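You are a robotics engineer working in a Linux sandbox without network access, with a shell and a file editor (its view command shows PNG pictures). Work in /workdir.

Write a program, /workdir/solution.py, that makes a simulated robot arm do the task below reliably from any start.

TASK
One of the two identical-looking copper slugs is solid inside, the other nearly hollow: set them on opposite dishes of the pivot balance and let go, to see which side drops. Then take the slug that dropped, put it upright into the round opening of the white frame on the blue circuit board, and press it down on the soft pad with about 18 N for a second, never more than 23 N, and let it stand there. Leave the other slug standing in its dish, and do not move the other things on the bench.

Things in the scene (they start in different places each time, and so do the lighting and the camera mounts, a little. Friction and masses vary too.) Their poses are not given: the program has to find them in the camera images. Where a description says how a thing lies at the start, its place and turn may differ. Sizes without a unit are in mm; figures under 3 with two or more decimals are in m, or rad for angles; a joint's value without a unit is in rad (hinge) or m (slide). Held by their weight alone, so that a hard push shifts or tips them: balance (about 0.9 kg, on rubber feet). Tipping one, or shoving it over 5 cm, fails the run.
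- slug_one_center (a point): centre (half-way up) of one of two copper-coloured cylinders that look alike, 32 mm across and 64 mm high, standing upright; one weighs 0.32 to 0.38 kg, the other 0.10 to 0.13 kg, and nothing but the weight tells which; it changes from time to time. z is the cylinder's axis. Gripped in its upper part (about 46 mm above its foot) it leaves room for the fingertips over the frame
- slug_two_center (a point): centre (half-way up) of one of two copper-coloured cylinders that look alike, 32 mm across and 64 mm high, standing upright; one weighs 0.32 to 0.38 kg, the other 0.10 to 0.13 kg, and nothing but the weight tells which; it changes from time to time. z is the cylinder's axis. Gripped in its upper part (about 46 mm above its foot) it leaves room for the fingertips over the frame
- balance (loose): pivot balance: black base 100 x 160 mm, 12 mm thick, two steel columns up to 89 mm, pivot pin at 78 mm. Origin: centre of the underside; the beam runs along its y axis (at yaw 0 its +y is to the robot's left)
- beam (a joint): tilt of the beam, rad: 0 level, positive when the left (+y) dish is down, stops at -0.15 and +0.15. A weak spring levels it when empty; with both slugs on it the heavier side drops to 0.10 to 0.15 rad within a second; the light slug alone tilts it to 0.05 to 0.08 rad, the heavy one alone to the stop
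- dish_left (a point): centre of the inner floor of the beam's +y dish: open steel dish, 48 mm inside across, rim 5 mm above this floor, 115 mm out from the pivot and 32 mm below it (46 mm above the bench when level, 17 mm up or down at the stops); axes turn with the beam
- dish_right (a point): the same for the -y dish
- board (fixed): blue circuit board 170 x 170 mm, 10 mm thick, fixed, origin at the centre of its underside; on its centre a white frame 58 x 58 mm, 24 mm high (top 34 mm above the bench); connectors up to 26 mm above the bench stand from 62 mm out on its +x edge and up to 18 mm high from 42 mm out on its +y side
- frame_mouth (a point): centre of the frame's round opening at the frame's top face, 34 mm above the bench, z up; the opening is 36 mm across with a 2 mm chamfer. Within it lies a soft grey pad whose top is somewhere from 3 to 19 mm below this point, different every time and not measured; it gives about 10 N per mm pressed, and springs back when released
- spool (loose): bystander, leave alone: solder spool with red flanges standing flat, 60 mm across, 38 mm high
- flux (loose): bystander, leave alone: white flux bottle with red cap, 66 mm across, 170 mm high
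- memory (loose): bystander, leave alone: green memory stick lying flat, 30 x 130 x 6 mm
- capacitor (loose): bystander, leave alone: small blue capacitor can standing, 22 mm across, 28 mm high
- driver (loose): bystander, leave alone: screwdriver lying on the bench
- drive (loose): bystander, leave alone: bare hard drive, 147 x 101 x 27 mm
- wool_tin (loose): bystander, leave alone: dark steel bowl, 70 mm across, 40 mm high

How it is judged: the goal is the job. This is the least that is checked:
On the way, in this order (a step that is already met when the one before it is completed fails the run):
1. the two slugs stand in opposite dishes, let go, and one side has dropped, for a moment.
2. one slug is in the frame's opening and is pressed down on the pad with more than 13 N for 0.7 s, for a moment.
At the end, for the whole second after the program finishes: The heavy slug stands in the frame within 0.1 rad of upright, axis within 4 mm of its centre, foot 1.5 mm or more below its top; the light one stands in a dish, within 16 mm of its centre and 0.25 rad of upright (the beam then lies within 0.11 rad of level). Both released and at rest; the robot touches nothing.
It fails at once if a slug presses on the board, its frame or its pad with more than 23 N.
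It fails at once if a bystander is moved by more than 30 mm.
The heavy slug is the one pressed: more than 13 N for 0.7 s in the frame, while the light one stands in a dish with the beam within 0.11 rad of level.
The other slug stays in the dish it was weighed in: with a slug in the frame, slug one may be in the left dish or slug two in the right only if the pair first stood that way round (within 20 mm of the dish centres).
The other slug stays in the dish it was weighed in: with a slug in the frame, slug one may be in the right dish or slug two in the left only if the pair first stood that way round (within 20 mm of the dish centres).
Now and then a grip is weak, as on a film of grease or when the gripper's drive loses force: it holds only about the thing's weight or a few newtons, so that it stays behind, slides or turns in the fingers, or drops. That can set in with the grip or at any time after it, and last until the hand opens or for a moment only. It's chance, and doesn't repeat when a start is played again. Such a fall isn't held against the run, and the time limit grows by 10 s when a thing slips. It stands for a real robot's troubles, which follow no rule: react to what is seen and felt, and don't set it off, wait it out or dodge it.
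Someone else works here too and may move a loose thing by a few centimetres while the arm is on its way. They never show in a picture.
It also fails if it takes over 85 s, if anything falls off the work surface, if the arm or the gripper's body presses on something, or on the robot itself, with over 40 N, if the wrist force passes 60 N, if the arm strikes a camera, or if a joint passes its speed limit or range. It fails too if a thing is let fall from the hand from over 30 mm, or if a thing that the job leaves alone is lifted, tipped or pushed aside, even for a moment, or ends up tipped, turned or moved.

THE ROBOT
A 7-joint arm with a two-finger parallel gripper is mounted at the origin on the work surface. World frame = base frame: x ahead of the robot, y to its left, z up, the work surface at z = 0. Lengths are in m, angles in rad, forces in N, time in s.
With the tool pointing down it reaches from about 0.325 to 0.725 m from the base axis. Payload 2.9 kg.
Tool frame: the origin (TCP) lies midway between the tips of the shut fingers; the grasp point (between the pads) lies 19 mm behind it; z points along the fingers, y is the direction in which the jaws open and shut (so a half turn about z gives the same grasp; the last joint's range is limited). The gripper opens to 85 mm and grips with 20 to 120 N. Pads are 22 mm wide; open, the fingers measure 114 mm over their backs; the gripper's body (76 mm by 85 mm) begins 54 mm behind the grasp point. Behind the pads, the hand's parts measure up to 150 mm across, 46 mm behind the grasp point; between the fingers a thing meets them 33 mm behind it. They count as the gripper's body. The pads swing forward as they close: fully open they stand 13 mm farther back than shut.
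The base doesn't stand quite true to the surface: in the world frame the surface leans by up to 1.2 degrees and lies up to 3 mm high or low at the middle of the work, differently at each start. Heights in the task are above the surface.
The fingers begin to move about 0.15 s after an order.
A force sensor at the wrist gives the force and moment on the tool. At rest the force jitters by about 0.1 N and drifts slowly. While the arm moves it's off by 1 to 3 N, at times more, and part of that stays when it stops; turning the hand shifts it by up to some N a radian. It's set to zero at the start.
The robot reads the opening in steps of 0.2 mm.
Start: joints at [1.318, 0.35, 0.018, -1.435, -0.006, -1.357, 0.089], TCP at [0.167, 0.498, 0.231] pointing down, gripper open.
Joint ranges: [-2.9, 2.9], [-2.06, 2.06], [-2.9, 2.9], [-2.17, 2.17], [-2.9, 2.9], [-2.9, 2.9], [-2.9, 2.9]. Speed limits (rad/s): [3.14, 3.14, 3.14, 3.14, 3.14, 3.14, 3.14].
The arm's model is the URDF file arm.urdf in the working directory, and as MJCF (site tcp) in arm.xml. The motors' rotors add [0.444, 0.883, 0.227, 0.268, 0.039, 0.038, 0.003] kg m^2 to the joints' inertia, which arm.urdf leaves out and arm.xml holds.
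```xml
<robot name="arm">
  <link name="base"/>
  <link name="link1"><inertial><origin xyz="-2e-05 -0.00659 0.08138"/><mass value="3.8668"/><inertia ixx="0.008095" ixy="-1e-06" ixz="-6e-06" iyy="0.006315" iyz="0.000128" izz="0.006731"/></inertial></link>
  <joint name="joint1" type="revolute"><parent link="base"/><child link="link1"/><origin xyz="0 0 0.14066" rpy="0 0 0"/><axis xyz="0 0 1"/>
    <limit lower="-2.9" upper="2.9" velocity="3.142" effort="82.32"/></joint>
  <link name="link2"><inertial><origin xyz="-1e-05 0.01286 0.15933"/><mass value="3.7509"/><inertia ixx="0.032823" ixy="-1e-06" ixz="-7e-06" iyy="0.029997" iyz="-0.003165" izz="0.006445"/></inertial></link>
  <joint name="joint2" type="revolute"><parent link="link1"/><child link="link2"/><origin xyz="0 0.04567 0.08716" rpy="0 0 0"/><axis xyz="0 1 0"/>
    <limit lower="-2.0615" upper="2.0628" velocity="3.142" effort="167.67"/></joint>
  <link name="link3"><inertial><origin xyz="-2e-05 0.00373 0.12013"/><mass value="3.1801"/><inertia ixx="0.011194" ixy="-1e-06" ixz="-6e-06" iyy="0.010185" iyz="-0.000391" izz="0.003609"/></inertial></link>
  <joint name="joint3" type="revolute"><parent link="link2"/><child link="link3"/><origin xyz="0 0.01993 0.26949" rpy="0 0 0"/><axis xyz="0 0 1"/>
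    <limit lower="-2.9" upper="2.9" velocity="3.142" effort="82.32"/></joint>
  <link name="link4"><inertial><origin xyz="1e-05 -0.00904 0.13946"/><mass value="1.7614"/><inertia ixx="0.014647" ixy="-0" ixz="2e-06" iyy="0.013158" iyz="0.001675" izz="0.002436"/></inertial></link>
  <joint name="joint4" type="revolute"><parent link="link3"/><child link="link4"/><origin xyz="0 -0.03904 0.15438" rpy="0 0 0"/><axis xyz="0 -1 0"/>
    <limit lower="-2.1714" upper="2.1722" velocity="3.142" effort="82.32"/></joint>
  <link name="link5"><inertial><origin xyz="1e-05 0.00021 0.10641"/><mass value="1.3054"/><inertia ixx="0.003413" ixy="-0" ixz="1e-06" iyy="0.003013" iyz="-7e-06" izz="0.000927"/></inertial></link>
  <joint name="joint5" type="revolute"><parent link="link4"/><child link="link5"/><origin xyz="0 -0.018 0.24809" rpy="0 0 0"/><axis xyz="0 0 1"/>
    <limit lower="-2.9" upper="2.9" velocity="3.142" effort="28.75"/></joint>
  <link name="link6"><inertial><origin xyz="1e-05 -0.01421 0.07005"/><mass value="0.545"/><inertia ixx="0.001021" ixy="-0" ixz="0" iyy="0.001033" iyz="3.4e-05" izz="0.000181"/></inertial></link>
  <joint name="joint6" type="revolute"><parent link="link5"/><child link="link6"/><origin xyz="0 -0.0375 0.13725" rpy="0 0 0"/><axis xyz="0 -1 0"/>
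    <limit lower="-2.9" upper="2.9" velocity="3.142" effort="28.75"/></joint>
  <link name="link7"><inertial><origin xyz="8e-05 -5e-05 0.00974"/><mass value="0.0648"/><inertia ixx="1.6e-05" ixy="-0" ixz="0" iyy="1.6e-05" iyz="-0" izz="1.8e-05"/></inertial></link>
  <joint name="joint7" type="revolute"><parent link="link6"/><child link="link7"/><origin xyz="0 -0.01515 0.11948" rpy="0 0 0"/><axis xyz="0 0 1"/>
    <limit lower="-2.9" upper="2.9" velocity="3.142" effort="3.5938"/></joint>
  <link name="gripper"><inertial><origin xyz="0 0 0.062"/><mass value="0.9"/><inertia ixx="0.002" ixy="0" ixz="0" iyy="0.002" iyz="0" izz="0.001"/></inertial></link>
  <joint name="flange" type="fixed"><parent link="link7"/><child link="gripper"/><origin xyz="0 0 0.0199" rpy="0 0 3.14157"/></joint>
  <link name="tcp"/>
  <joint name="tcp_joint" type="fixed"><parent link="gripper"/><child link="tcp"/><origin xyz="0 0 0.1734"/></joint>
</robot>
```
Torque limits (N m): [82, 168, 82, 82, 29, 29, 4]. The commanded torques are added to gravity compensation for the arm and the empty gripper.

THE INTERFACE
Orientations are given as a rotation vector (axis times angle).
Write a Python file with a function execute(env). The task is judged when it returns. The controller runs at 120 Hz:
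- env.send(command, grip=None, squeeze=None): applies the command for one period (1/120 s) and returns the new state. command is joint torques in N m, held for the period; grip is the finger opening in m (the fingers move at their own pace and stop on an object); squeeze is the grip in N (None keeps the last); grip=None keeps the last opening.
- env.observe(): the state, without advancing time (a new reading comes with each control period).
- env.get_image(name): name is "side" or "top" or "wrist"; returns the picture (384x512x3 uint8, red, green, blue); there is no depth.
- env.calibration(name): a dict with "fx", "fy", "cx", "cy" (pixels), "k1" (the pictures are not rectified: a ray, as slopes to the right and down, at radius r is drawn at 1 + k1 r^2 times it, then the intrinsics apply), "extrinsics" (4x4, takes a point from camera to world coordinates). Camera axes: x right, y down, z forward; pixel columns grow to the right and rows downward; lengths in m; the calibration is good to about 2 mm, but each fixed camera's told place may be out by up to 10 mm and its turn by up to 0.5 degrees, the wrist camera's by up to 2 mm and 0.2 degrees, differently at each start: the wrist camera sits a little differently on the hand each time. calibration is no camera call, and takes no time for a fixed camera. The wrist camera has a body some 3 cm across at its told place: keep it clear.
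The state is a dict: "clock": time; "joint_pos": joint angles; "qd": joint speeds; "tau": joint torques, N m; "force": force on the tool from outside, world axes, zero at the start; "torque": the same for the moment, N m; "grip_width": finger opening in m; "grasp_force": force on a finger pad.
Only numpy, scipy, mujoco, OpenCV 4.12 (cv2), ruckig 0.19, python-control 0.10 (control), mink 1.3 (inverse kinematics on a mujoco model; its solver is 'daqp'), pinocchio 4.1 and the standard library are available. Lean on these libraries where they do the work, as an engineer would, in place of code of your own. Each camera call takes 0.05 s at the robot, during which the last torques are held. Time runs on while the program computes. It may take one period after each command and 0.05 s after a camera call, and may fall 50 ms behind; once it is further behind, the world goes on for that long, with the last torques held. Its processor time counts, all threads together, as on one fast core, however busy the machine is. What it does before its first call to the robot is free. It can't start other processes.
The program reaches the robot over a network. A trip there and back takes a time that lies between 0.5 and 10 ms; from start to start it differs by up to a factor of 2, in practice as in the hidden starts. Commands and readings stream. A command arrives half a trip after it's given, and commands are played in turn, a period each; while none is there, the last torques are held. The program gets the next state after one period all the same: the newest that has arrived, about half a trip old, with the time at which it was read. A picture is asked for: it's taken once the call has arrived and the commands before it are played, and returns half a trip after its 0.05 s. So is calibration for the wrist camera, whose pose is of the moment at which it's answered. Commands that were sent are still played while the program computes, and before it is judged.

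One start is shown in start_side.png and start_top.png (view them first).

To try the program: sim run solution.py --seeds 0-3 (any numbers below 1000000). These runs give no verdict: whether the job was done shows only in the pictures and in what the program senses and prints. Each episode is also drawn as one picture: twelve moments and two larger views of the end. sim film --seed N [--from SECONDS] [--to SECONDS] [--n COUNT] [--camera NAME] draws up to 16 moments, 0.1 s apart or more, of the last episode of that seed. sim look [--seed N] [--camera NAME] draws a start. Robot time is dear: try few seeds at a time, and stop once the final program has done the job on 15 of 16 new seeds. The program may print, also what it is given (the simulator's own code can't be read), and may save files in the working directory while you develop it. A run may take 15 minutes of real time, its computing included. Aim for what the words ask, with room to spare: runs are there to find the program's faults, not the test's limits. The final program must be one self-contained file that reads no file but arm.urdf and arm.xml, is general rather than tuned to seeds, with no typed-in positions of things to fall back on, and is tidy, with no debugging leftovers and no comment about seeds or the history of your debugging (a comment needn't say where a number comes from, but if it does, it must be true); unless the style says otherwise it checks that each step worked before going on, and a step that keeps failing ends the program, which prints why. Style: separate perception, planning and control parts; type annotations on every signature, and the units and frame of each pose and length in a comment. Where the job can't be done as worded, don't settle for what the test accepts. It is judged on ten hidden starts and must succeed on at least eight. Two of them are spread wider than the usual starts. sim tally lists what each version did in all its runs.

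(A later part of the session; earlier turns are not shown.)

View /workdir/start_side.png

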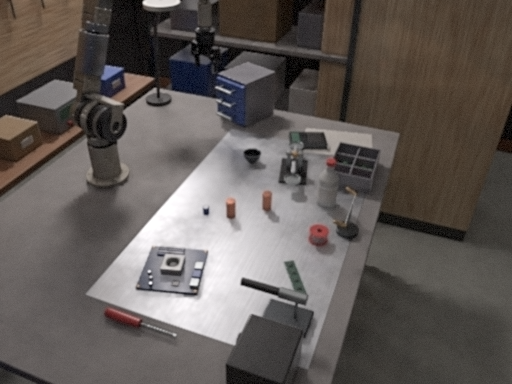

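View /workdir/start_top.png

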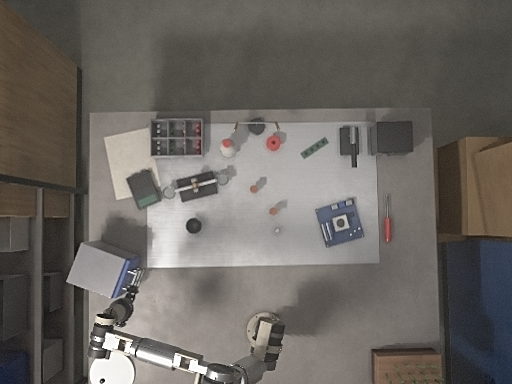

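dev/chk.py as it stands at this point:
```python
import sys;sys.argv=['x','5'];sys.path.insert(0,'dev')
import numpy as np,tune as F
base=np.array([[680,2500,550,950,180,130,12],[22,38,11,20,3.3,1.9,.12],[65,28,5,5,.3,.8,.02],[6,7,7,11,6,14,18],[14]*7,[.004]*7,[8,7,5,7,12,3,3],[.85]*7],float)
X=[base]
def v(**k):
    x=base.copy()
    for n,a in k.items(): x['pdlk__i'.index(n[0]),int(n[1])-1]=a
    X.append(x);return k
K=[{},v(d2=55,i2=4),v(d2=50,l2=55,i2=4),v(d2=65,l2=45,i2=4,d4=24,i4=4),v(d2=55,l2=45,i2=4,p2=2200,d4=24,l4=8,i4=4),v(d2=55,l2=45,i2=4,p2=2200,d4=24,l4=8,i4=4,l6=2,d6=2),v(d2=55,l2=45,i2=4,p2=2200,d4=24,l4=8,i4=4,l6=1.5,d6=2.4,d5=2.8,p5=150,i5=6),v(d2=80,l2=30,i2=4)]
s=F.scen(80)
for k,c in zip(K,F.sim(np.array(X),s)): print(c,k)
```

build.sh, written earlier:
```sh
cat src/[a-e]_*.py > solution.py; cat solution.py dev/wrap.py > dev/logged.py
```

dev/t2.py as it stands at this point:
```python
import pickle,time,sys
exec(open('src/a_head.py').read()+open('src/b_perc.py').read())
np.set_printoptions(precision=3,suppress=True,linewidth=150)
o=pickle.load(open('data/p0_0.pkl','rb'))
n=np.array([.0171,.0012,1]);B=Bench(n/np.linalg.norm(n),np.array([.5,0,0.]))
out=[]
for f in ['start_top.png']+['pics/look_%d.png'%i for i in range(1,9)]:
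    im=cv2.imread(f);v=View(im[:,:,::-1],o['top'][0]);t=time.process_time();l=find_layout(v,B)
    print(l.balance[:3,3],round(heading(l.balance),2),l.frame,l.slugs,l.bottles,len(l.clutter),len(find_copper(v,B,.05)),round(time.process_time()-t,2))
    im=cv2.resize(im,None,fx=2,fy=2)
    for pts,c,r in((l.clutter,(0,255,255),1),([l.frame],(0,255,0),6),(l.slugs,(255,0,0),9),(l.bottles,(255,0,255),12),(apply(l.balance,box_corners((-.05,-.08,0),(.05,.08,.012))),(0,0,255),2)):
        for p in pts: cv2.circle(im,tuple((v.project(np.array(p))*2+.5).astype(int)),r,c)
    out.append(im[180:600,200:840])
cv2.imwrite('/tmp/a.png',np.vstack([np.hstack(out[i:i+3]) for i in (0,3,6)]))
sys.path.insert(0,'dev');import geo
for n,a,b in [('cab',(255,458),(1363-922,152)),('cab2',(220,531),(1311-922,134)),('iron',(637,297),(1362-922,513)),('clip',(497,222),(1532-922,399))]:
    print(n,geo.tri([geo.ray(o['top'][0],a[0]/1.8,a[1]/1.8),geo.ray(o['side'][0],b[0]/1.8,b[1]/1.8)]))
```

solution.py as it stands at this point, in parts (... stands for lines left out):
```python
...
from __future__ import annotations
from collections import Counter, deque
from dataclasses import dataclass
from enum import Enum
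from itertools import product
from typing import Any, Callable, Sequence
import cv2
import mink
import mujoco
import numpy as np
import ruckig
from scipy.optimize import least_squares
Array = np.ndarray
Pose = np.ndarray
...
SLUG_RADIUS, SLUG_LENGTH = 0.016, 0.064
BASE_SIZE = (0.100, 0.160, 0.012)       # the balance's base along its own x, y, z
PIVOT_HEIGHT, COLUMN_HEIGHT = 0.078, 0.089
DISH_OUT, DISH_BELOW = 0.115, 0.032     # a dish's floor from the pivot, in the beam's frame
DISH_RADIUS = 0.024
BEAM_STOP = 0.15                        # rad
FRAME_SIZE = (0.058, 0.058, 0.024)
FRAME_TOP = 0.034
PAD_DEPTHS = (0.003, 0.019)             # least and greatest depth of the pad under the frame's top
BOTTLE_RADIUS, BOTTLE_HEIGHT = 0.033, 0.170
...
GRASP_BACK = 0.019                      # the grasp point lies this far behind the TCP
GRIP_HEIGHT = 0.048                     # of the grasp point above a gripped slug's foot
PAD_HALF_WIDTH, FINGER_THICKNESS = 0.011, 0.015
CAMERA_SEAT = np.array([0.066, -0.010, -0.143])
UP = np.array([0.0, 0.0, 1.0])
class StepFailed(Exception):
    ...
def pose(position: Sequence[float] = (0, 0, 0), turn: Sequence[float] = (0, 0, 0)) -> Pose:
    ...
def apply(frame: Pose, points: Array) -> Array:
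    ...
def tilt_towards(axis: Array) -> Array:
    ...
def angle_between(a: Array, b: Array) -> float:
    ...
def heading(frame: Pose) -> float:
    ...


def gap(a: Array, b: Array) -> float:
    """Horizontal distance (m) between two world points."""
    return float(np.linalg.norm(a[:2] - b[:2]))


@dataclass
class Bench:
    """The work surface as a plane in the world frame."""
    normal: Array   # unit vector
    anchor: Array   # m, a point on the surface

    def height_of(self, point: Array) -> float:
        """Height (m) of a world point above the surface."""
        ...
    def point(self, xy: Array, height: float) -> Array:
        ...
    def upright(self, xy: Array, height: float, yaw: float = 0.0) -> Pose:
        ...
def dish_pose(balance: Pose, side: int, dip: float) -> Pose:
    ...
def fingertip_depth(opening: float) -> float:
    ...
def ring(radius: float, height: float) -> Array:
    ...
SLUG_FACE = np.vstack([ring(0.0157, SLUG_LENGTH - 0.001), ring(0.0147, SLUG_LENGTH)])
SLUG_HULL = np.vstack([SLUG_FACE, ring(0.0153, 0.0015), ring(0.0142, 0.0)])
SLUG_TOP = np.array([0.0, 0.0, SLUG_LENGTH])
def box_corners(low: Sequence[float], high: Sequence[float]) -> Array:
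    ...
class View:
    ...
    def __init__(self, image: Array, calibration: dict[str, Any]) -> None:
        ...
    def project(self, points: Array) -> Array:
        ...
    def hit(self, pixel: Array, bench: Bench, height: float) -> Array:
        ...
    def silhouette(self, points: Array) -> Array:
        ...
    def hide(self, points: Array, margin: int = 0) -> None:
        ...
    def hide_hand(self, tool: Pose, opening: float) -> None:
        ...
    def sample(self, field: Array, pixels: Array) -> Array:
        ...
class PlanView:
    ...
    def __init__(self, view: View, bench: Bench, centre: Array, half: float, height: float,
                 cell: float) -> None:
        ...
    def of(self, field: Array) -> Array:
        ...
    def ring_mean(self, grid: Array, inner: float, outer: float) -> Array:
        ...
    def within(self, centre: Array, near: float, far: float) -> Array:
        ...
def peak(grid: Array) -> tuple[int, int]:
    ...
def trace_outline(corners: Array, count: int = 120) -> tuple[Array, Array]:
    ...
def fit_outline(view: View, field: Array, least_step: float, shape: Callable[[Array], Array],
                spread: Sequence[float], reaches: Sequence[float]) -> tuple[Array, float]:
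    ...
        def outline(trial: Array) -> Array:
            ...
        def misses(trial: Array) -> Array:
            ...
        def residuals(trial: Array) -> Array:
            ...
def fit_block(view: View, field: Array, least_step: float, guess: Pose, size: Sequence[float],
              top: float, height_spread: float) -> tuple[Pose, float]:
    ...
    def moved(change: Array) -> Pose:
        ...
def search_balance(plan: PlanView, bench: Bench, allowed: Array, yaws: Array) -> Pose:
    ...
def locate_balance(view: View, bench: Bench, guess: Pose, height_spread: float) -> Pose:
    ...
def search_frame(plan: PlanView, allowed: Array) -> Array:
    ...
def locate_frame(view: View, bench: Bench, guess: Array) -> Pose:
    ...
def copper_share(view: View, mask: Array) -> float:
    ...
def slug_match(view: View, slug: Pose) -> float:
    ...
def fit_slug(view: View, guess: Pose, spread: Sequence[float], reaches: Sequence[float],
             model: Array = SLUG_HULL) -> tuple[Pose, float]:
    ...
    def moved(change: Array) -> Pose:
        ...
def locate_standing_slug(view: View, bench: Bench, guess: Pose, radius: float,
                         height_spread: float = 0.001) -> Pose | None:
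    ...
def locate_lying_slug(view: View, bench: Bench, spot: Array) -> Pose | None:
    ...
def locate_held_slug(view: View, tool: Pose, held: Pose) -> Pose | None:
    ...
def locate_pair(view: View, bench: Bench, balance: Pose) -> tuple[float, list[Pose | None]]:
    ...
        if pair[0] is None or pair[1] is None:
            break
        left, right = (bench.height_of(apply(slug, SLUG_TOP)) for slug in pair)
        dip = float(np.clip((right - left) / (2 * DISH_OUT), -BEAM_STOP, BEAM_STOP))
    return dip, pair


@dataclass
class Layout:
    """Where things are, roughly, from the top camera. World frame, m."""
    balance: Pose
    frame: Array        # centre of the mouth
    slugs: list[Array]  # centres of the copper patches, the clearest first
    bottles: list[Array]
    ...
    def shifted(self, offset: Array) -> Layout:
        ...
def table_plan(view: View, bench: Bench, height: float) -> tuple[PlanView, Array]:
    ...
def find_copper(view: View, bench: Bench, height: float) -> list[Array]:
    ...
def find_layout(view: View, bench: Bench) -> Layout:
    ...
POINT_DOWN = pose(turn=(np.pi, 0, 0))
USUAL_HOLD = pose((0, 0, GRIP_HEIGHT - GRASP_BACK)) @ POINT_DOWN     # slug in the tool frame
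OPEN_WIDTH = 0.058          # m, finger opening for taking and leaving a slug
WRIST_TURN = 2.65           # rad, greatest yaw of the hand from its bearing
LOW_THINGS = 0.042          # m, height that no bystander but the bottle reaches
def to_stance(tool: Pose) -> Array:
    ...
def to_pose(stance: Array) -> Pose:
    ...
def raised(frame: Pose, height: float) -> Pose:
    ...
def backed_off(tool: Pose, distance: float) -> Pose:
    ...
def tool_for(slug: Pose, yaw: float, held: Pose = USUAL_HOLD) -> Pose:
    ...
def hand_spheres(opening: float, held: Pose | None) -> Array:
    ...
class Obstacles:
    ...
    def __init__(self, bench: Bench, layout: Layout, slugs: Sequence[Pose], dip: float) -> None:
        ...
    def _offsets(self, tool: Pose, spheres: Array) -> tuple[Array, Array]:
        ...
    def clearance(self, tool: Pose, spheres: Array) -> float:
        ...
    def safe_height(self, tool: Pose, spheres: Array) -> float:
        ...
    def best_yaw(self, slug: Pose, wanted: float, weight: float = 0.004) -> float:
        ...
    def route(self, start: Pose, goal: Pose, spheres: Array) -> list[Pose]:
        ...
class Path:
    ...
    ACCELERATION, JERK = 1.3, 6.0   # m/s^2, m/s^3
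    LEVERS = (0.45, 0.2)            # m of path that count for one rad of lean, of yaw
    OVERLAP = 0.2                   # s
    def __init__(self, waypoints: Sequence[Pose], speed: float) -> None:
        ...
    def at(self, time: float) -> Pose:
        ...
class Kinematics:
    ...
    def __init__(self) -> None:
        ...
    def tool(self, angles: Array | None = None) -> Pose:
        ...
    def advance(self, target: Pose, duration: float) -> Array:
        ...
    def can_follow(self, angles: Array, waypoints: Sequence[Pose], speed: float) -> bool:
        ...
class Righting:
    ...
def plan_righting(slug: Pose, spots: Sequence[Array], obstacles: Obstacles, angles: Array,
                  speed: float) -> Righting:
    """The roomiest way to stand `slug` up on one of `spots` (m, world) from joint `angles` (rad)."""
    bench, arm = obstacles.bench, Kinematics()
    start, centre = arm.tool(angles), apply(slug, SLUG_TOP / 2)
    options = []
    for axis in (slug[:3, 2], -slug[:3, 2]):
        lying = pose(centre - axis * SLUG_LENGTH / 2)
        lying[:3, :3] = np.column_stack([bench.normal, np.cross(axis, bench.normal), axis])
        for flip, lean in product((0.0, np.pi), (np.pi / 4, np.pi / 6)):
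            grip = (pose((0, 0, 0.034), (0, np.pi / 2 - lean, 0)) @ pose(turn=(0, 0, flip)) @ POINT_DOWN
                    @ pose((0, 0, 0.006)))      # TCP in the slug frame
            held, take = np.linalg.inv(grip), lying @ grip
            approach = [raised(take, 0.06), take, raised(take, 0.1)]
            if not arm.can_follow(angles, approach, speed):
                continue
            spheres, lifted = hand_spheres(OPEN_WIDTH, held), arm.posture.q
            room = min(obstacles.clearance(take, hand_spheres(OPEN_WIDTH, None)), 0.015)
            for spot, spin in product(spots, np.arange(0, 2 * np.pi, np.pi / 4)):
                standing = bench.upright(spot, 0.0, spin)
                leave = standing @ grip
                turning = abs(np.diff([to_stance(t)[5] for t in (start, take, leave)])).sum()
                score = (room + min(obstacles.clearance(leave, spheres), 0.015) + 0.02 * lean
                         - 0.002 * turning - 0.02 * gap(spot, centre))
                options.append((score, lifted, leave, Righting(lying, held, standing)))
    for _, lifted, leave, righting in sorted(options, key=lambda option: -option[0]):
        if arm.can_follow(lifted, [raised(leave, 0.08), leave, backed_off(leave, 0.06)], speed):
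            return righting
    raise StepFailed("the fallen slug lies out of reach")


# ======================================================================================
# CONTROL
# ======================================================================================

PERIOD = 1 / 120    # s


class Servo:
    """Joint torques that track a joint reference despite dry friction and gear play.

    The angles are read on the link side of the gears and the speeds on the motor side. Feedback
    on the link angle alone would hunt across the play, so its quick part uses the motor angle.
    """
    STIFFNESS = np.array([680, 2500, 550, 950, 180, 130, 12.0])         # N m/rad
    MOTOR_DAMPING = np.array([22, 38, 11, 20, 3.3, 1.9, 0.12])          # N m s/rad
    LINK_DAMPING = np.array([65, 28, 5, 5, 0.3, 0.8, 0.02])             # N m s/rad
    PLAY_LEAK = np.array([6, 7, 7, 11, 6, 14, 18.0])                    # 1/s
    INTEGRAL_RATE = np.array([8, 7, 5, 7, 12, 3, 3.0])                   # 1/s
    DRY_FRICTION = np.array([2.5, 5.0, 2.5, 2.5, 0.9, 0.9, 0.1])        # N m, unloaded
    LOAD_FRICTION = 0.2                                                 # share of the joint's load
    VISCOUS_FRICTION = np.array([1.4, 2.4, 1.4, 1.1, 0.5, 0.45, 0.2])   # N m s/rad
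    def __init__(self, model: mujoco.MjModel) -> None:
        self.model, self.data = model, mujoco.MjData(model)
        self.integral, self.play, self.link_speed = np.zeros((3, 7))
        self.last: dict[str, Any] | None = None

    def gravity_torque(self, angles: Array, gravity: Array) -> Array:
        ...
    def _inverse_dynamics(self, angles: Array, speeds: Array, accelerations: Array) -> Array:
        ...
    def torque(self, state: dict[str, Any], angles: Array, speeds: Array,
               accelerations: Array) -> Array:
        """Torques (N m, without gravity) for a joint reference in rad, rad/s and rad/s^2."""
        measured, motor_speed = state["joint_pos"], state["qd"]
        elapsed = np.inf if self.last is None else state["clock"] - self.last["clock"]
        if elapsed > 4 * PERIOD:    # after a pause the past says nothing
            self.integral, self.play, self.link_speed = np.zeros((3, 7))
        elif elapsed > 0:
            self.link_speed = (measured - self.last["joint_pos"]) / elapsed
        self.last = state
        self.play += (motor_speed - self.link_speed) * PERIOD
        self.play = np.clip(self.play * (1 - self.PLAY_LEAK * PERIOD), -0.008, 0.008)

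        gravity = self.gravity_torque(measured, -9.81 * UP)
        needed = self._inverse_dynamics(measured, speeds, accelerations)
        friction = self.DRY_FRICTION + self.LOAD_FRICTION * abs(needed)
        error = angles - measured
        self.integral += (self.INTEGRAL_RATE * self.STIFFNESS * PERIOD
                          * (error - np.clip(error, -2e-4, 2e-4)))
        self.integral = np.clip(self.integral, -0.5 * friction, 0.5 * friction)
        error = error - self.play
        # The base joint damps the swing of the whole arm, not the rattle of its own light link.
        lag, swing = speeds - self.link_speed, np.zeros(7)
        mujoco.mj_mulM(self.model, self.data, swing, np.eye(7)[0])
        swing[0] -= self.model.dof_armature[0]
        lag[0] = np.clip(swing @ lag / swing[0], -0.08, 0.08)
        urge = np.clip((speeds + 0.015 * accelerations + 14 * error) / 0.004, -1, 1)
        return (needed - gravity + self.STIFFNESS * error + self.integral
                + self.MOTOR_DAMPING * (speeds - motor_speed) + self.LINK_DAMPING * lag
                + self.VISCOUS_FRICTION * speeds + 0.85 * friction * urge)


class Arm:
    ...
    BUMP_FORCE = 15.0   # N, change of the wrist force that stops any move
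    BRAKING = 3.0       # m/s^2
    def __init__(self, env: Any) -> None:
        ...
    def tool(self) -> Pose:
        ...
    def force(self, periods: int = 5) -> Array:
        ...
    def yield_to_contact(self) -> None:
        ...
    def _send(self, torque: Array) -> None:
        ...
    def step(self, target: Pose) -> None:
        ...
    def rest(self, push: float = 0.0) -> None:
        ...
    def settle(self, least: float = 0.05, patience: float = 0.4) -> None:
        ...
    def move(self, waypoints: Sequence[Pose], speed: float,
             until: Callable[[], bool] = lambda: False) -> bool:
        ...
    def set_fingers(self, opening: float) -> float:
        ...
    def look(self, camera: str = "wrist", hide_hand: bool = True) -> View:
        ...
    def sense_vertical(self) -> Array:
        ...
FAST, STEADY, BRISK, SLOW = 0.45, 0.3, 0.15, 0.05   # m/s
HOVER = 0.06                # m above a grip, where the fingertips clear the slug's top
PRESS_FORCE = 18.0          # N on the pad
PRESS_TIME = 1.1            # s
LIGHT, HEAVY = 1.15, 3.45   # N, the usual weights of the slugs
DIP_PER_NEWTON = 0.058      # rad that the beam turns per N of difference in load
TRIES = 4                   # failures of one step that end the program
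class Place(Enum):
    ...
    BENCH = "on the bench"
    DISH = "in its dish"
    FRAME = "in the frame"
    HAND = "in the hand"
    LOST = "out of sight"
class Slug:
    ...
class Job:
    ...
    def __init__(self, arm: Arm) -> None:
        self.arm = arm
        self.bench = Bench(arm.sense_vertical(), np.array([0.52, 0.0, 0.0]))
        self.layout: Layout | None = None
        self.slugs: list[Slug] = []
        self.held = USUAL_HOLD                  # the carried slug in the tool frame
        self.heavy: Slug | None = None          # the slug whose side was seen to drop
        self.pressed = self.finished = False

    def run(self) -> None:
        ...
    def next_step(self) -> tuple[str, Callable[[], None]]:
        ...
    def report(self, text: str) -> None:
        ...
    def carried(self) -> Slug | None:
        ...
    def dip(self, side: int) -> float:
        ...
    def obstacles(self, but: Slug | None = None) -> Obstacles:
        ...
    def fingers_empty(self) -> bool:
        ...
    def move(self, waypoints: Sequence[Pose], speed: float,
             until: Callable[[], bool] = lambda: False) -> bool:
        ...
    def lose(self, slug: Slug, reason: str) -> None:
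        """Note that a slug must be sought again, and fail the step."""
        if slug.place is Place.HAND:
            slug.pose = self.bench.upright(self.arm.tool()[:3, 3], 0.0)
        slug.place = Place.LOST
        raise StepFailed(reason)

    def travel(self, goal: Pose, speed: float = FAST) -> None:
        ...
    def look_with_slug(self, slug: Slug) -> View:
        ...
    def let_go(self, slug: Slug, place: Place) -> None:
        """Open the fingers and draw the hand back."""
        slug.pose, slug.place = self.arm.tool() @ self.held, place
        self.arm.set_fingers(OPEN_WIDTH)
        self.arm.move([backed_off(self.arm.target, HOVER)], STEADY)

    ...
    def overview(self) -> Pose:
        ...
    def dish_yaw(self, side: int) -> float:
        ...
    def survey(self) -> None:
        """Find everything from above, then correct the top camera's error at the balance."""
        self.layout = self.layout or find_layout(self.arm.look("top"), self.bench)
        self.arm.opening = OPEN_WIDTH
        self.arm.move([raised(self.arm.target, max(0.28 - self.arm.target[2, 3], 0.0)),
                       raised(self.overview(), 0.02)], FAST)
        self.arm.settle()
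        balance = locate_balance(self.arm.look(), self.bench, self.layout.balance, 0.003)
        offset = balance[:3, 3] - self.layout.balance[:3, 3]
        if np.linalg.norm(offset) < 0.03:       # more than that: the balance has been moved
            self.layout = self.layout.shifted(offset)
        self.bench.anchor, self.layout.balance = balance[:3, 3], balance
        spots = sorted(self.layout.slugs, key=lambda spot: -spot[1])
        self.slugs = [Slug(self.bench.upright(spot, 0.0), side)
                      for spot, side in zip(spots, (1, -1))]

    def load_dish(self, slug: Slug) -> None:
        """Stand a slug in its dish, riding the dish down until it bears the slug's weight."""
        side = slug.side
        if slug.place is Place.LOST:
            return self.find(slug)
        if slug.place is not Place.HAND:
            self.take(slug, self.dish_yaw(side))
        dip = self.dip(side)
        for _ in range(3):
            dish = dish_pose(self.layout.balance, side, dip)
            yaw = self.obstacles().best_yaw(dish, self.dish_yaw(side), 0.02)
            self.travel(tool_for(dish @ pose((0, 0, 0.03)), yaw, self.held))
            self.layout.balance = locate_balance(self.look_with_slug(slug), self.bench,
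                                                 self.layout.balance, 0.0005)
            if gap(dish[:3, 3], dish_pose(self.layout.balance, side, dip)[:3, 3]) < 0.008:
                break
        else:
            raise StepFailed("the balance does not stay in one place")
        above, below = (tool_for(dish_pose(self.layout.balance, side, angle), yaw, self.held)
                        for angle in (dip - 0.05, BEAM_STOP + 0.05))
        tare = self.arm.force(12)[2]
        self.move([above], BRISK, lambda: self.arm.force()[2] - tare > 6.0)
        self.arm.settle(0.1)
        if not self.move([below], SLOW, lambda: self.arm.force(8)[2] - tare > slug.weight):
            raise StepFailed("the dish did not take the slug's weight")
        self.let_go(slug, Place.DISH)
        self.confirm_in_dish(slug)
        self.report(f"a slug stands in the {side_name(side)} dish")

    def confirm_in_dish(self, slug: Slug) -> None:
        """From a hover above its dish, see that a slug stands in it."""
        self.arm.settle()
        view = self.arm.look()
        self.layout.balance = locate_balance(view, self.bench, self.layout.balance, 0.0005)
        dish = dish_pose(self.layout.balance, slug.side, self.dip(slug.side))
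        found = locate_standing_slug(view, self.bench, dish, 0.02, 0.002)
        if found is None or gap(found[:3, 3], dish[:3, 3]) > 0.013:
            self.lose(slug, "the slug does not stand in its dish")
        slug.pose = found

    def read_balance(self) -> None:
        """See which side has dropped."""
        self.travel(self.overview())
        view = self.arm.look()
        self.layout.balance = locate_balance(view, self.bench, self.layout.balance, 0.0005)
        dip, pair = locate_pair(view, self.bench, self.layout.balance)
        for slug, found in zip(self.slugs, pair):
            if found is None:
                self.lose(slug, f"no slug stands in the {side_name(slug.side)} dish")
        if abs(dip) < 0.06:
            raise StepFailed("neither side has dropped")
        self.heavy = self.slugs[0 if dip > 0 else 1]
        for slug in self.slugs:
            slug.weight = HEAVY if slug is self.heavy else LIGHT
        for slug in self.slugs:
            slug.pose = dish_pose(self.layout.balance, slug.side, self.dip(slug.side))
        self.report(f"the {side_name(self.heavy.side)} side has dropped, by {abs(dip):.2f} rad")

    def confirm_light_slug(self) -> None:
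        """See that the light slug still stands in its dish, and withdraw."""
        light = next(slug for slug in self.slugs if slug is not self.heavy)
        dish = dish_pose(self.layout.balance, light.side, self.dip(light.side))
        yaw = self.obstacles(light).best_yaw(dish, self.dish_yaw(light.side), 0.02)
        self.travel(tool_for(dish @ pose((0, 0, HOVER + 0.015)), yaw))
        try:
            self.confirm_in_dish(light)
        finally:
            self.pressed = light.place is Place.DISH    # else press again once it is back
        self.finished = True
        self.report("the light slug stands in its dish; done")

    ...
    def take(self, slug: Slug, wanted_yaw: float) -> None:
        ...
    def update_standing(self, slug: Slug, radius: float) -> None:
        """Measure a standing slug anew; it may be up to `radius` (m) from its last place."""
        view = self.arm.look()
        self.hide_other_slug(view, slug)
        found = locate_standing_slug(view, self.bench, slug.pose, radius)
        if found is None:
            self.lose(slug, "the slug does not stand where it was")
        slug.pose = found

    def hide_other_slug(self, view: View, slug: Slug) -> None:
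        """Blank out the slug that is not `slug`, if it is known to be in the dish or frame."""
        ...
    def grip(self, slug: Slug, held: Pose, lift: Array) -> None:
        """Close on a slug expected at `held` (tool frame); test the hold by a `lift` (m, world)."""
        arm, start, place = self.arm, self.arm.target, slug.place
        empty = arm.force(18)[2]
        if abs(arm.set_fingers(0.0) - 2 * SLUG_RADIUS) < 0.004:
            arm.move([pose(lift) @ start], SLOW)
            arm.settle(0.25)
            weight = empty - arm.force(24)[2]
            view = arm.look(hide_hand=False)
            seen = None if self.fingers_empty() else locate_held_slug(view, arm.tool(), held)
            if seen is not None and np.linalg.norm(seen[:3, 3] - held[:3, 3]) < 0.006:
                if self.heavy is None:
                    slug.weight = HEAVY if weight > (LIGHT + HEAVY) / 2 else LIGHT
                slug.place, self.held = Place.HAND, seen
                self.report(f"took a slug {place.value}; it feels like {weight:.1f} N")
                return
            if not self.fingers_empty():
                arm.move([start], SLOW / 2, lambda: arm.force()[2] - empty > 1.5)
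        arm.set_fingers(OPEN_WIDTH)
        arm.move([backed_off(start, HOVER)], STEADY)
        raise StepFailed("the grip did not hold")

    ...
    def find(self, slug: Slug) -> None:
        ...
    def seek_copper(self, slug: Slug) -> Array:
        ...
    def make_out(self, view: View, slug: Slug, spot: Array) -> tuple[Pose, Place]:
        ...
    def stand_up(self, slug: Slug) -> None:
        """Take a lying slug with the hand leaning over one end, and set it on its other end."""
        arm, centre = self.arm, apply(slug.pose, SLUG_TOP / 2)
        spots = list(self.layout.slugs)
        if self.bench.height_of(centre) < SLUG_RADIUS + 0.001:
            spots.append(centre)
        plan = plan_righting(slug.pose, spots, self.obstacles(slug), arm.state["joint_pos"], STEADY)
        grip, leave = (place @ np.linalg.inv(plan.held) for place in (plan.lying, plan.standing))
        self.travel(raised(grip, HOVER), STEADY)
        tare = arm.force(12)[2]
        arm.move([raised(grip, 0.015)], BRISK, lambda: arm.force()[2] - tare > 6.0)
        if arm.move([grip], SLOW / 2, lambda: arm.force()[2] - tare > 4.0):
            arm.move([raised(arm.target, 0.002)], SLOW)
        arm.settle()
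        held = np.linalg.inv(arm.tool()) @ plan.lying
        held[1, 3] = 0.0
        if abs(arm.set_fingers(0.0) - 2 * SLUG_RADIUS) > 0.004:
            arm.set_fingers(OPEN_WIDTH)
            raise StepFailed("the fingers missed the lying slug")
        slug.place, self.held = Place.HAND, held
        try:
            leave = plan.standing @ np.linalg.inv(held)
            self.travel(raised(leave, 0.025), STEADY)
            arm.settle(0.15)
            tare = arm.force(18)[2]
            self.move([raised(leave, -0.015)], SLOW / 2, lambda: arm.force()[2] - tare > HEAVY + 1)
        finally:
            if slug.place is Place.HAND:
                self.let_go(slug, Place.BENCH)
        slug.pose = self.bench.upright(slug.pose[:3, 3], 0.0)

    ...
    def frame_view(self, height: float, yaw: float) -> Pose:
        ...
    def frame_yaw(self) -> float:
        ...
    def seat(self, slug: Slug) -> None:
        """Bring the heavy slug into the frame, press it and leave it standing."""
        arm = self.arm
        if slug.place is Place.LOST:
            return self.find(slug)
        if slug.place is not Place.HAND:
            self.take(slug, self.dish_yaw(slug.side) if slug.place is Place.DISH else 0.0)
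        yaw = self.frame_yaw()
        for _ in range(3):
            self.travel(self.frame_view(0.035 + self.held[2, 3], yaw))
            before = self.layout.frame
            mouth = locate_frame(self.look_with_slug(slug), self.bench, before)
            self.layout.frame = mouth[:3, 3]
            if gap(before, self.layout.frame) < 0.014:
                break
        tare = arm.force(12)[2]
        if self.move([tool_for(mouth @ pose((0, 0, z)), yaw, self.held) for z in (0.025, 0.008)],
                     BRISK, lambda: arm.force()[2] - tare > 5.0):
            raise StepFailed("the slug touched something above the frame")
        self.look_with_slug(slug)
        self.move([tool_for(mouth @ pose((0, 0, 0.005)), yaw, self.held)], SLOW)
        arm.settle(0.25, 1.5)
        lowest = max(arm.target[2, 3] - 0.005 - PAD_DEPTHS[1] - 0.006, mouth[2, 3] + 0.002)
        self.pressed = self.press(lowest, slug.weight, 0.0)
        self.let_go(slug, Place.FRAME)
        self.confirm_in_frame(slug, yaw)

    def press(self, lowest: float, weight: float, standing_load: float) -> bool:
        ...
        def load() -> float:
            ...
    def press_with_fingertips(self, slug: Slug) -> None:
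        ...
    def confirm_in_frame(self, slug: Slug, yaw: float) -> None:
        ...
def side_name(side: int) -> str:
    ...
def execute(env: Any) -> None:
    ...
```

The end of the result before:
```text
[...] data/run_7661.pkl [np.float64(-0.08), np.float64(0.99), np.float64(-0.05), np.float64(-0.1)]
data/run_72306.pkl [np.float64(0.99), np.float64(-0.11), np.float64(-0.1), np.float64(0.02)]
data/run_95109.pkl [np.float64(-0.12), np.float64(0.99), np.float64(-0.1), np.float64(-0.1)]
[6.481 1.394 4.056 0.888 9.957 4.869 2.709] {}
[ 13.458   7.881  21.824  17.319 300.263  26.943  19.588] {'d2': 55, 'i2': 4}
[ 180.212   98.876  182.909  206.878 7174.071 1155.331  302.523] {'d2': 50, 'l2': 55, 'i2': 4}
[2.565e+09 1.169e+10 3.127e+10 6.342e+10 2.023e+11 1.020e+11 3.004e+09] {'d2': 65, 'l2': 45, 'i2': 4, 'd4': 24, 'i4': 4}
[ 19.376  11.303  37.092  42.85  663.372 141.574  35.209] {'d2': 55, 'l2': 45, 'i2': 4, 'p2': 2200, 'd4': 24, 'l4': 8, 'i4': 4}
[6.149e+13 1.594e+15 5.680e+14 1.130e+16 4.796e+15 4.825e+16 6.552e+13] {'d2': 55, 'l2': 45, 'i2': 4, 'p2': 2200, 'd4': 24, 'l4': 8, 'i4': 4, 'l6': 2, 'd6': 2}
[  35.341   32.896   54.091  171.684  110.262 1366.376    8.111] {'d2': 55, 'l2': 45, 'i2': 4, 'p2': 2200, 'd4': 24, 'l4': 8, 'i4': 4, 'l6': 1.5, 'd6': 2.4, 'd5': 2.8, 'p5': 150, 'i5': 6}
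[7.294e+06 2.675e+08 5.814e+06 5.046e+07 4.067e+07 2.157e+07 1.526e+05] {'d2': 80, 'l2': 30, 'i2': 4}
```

```bash
cd /workdir; sed -i 's/\[4,7,10,13\]/[0,8,8,10]/' dev/tune.py; python dev/chk.py; export OMP_NUM_THREADS=1; for i in 1 2 3; do python dev/tune.py $i > /tmp/t$i.txt 2>&1 & done; wait; tail -n 10 /tmp/t[123].txt
```

```text
[0.784 0.09  0.411 0.1   0.057 1.227 0.544] {}
[0.767 0.153 0.413 0.116 0.07  1.276 0.601] {'d2': 55, 'i2': 4}
[0.792 0.109 0.392 0.101 0.058 1.216 0.546] {'d2': 50, 'l2': 55, 'i2': 4}
[0.799 0.388 0.399 0.291 0.079 1.397 0.569] {'d2': 65, 'l2': 45, 'i2': 4, 'd4': 24, 'i4': 4}
[0.818 0.126 0.377 0.124 0.059 1.245 0.544] {'d2': 55, 'l2': 45, 'i2': 4, 'p2': 2200, 'd4': 24, 'l4': 8, 'i4': 4}
[0.777 0.126 0.38  0.124 0.059 0.922 0.546] {'d2': 55, 'l2': 45, 'i2': 4, 'p2': 2200, 'd4': 24, 'l4': 8, 'i4': 4, 'l6': 2, 'd6': 2}
[0.775 0.126 0.388 0.124 0.098 0.99  0.551] {'d2': 55, 'l2': 45, 'i2': 4, 'p2': 2200, 'd4': 24, 'l4': 8, 'i4': 4, 'l6': 1.5, 'd6': 2.4, 'd5': 2.8, 'p5': 150, 'i5': 6}
[  8.597 877.246  34.695 175.438 115.741  51.865  13.171] {'d2': 80, 'l2': 30, 'i2': 4}
==> /tmp/t1.txt <==
35 [0.809 0.087 0.483 0.112 0.082 1.164 0.43 ]
40 [0.727 0.074 0.328 0.096 0.071 1.034 0.297]
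[[ 694.823 3260.361  580.8    966.036  180.919  138.124   22.331]
 [  23.602   34.12     9.679   21.478    4.521    1.498    0.109]
 [ 102.198   56.071    4.835    4.001    0.313    2.73     0.205]
 [   7.617    7.75     6.368   19.337    4.297   24.787   19.074]
 [  14.      14.      14.      14.      14.      14.      14.   ]
 [   0.004    0.004    0.004    0.004    0.004    0.004    0.004]
 [   7.915   11.828    8.314    9.284   22.926    3.277    3.322]
 [   0.85     0.85     0.85     0.85     0.85     0.85     0.85 ]]

==> /tmp/t2.txt <==
35 [0.674 0.095 0.468 0.113 0.053 0.934 0.27 ]
40 [0.579 0.073 0.306 0.101 0.069 0.96  0.294]
[[ 703.219 3844.462  612.029  959.248  205.571  131.677   23.633]
 [  28.715   30.596    4.957   20.289    4.48     1.211    0.102]
 [ 117.14    51.258    5.774    5.226    0.237    2.588    0.222]
 [   9.723    9.11     6.258   16.324    5.359   26.29    24.259]
 [  14.      14.      14.      14.      14.      14.      14.   ]
 [   0.004    0.004    0.004    0.004    0.004    0.004    0.004]
 [   9.496    9.359    8.48    10.485   23.987    3.577    3.19 ]
 [   0.85     0.85     0.85     0.85     0.85     0.85     0.85 ]]

==> /tmp/t3.txt <==
35 [0.945 0.101 0.551 0.178 0.105 1.476 0.306]
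40 [0.944 0.077 0.487 0.111 0.097 0.929 0.328]
[[ 682.393 3702.856  665.454  999.239  189.915  119.185   23.75 ]
 [  29.398   31.539    7.976   20.496    4.325    1.766    0.105]
 [ 126.245   53.3      4.386    3.548    0.248    2.832    0.205]
 [   8.936    7.525    7.231   16.865    5.18    41.102   20.34 ]
 [  14.      14.      14.      14.      14.      14.      14.   ]
 [   0.004    0.004    0.004    0.004    0.004    0.004    0.004]
 [   8.313    9.667    6.524    7.863   26.678    3.915    3.319]
 [   0.85     0.85     0.85     0.85     0.85     0.85     0.85 ]]
```

```bash
cd /workdir; python - <<'E'
s=open('src/d_ctrl.py').read()
s=s.replace("[22, 38, 11, 20, 3.3, 1.9, 0.12]","[23, 36, 10, 20, 3.6, 1.7, 0.11]").replace("[65, 28, 5, 5, 0.3, 0.8, 0.02]","[75, 55, 5, 6, 0.3, 2.0, 0.1]").replace("[6, 7, 7, 11, 6, 14, 18.0]","[7, 7, 7, 14, 6, 22, 18.0]").replace("[8, 7, 5, 7, 12, 3, 3.0]","[8, 5, 5, 6, 12, 3, 3.0]").replace("180, 130, 12.0]","180, 130, 16.0]")
s=s.replace('''        self.last: dict[str, Any] | None = None
''','''        self.last: dict[str, Any] | None = None
        self.payload = 0.0  # N, weight of what the fingers hold
''')
s=s.replace('''        friction = self.DRY''','''        jacobian = np.zeros((3, 7))
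        mujoco.mj_jacSite(self.model, self.data, jacobian, None, 0)
        needed += self.payload * jacobian.T @ (UP + jacobian @ accelerations / 9.81)
        friction = self.DRY''')
open('src/d_ctrl.py','w').write(s)

s=open('src/b_perc.py').read()
s=s.replace('''@dataclass
class Layout:''','''def crowded_side(view: View, bench: Bench, balance: Pose) -> int:
    """The dish (+1 left, -1 right) that something may keep from sinking, or 0 for neither."""
    view.hide(apply(balance, box_corners((-0.05, -0.083, 0), (0.05, 0.083, BASE_SIZE[2]))))
    solid = (view.grey < 0.5 * np.median(view.grey)) | (abs(view.saturation) > 0.35)
    shares = {}
    for side in (1, -1):
        centre = dish_pose(balance, side, 0.0)[:3, 3]
        plan = PlanView(view, bench, centre, 0.05, 0.038, 0.002)
        around = plan.within(centre, DISH_RADIUS + 0.004, DISH_RADIUS + 0.02)
        shares[side] = np.mean(plan.of(solid & (view.copper == 0))[around] > 0.5)
    side = max(shares, key=shares.get)
    return side if shares[side] > 0.01 else 0


@dataclass
class Layout:''')
open('src/b_perc.py','w').write(s)

s=open('src/e_task.py').read()
s=s.replace('''        self.held = USUAL_HOLD   ''','''        self.crowded = 0                        # the dish that may not be free to sink, if any
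        self.held = USUAL_HOLD   ''')
s=s.replace('''        balance = locate_balance(self.arm.look(), self.bench, self.layout.balance, 0.003)
''','''        view = self.arm.look()
        balance = locate_balance(view, self.bench, self.layout.balance, 0.003)
        self.crowded = crowded_side(view, self.bench, balance)
''')
s=s.replace('''        side = slug.side
        if slug.place is Place.LOST:
            return self.find(slug)
        if slug.place is not Place.HAND:
            self.take(slug, self.dish_yaw(side))
        dip = self.dip(side)
''','''        if slug.place is Place.LOST:
            return self.find(slug)
        if slug.place is not Place.HAND:
            self.take(slug, self.dish_yaw(slug.side))
        first = self.heavy is None and all(other.place is not Place.DISH for other in self.slugs)
        if first and self.crowded == (slug.side if slug.weight == HEAVY else -slug.side):
            for other in self.slugs:    # the slug that feels heavier gets the dish that can sink
                other.side = -other.side
        side, dip = slug.side, self.dip(slug.side)
''')
s=s.replace('''        self.let_go(slug, Place.DISH)
        self.confirm_in_dish(slug)
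''','''        floor = dish_pose(self.layout.balance, side, 0.075)[2, 3]
        if first and slug.weight == HEAVY and (self.arm.tool() @ self.held)[2, 3] > floor:
            self.crowded = side
            self.move([backed_off(self.arm.target, 0.02)], SLOW)
            raise StepFailed("something keeps the dish from sinking")
        self.let_go(slug, Place.DISH)
        self.confirm_in_dish(slug)
''')
s=s.replace('''        for slug, found in zip(self.slugs, pair):''','''        self.slugs.sort(key=lambda slug: -slug.side)
        for slug, found in zip(self.slugs, pair):''')
s=s.replace('''        slug.pose, slug.place = self.arm.tool() @ self.held, place
''','''        slug.pose, slug.place = self.arm.tool() @ self.held, place
        self.arm.servo.payload = 0.0
''')
s=s.replace('''            slug.pose = self.bench.upright(self.arm.tool()[:3, 3], 0.0)
''','''            slug.pose = self.bench.upright(self.arm.tool()[:3, 3], 0.0)
            self.arm.servo.payload = 0.0
''')
s=s.replace("slug.place, self.held = Place.HAND, seen","slug.place, self.held, arm.servo.payload = Place.HAND, seen, slug.weight")
s=s.replace("slug.place, self.held = Place.HAND, held\n","slug.place, self.held, arm.servo.payload = Place.HAND, held, slug.weight\n")
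s=s.replace('''        self.report(f"a slug stands in the {side_name(side)} dish")
''','')
s=s.replace('''        slug.pose = found

    def read_balance''','''        slug.pose = found
        self.report(f"a slug stands in the {side_name(slug.side)} dish, "
                    f"{1e3 * gap(found[:3, 3], dish[:3, 3]):.0f} mm off centre")

    def read_balance''').replace('self.report("the light slug stands in its dish; done")','self.report("done")')
open('src/e_task.py','w').write(s)
E
sh build.sh
cat > dev/t5.py <<'E'
import pickle,glob
exec(open('solution.py').read())
for f in glob.glob('data/run_*.pkl'):
    L,P=pickle.load(open(f,'rb'));B=Bench(UP,np.array([.52,0,0.]));lay=find_layout(View(P[0]['im'],P[0]['c']),B)
    v=View(P[1]['im'],P[1]['c']);v.hide_hand(P[1]['T'],.058);b=locate_balance(v,B,lay.balance,.005);B.anchor=b[:3,3];print(f,crowded_side(v,B,b))
E
python dev/t5.py
cat > dev/inj_topple.py <<'E'

# development only: tip the first slug over from the bench, and make the held press give up
_take=Job.take;_n=[0]
def take(self,slug,yaw):
    _take(self,slug,yaw);_n[0]+=1
    if _n[0]==1:
        a=self.arm;g=self.bench.upright(a.tool()[:3,3],0.014)
        d=np.random.default_rng(int(a.tool()[0,3]*1e5)).uniform(0,2*np.pi)
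        tool=pose(g[:3,3],0.6*np.array([np.cos(d),np.sin(d),0]))@pose(-g[:3,3])@tool_for(g,heading(a.target))
        a.move([tool],0.2);a.settle();a.set_fingers(.085);a.move([backed_off(a.target,.06)],.3);self.lose(slug,'test topple')
Job.take=take
_press=Job.press;_m=[0]
def press(self,lowest,w,s):
    _m[0]+=1
    if _m[0]==1:
        self.arm.squeeze=60.;tare=self.arm.force(24)[2]
        self.arm.move([raised(self.arm.target,-.026)],.012,lambda:self.arm.force()[2]-tare>3.5);return False
    return _press(self,lowest,w,s)
Job.press=press
E
cat solution.py dev/inj_topple.py dev/wrap.py > dev/topple.py; sim run dev/topple.py --seeds 3,6
```

```text
data/run_27257.pkl 0
data/run_10398.pkl 0
data/run_7661.pkl 0
data/run_72306.pkl 0
data/run_95109.pkl 1
seed 3: ran (75.85 s, 0.69 s of it while the program computed)
  peaks (forces smoothed over 0.04 s; joint_speed as a share of its limit): {'wrist_N': 15.4, 'joint_speed': 0.81}; upsets: ['balance was moved 25 mm at 1.9 s']
  printed:
      7.9 s  took a slug on the bench; it feels like 3.8 N
     11.5 s  could not load the left dish: test topple
     14.7 s  the slug lies on its side
     29.3 s  took a slug on the bench; it feels like 3.7 N
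     36.8 s  a slug stands in the right dish, 1 mm off centre
     42.3 s  took a slug on the bench; it feels like 1.4 N
     48.1 s  a slug stands in the left dish, 0 mm off centre
     50.0 s  the right side has dropped, by 0.13 rad
     54.8 s  took a slug in its dish; it feels like 3.6 N
     63.9 s  the slug stands in the frame, 0.8 mm off centre, about 21 mm deep
     69.4 s  pressed with 17.5 to 18.2 N for 1.1 s
     71.0 s  the slug stands in the frame, 0.8 mm off centre, about 21 mm deep
     74.2 s  a slug stands in the left dish, 2 mm off centre
     74.2 s  done
    log 95109
seed 6: ran (73.3 s, 0.63 s of it while the program computed)
  peaks (forces smoothed over 0.04 s; joint_speed as a share of its limit): {'wrist_N': 14.98, 'joint_speed': 0.79}
  printed:
      7.6 s  took a slug on the bench; it feels like 1.1 N
     11.1 s  could not load the left dish: test topple
     14.5 s  the slug lies on its side
     30.8 s  took a slug on the bench; it feels like 1.1 N
     36.3 s  a slug stands in the left dish, 1 mm off centre
     41.2 s  took a slug on the bench; it feels like 4.0 N
     47.5 s  a slug stands in the right dish, 1 mm off centre
     49.4 s  the right side has dropped, by 0.15 rad
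     54.1 s  took a slug in its dish; it feels like 3.9 N
     61.8 s  the slug stands in the frame, 0.5 mm off centre, about 13 mm deep
     67.7 s  pressed with 17.5 to 17.9 N for 1.1 s
     69.1 s  the slug stands in the frame, 0.5 mm off centre, about 13 mm deep
     71.8 s  a slug stands in the left dish, 1 mm off centre
     71.8 s  done
    log 59071
seed 3 drawn, picture: /workdir/pics/film_9_3.png
seed 6 drawn, picture: /workdir/pics/film_9_6.png
2 run
```

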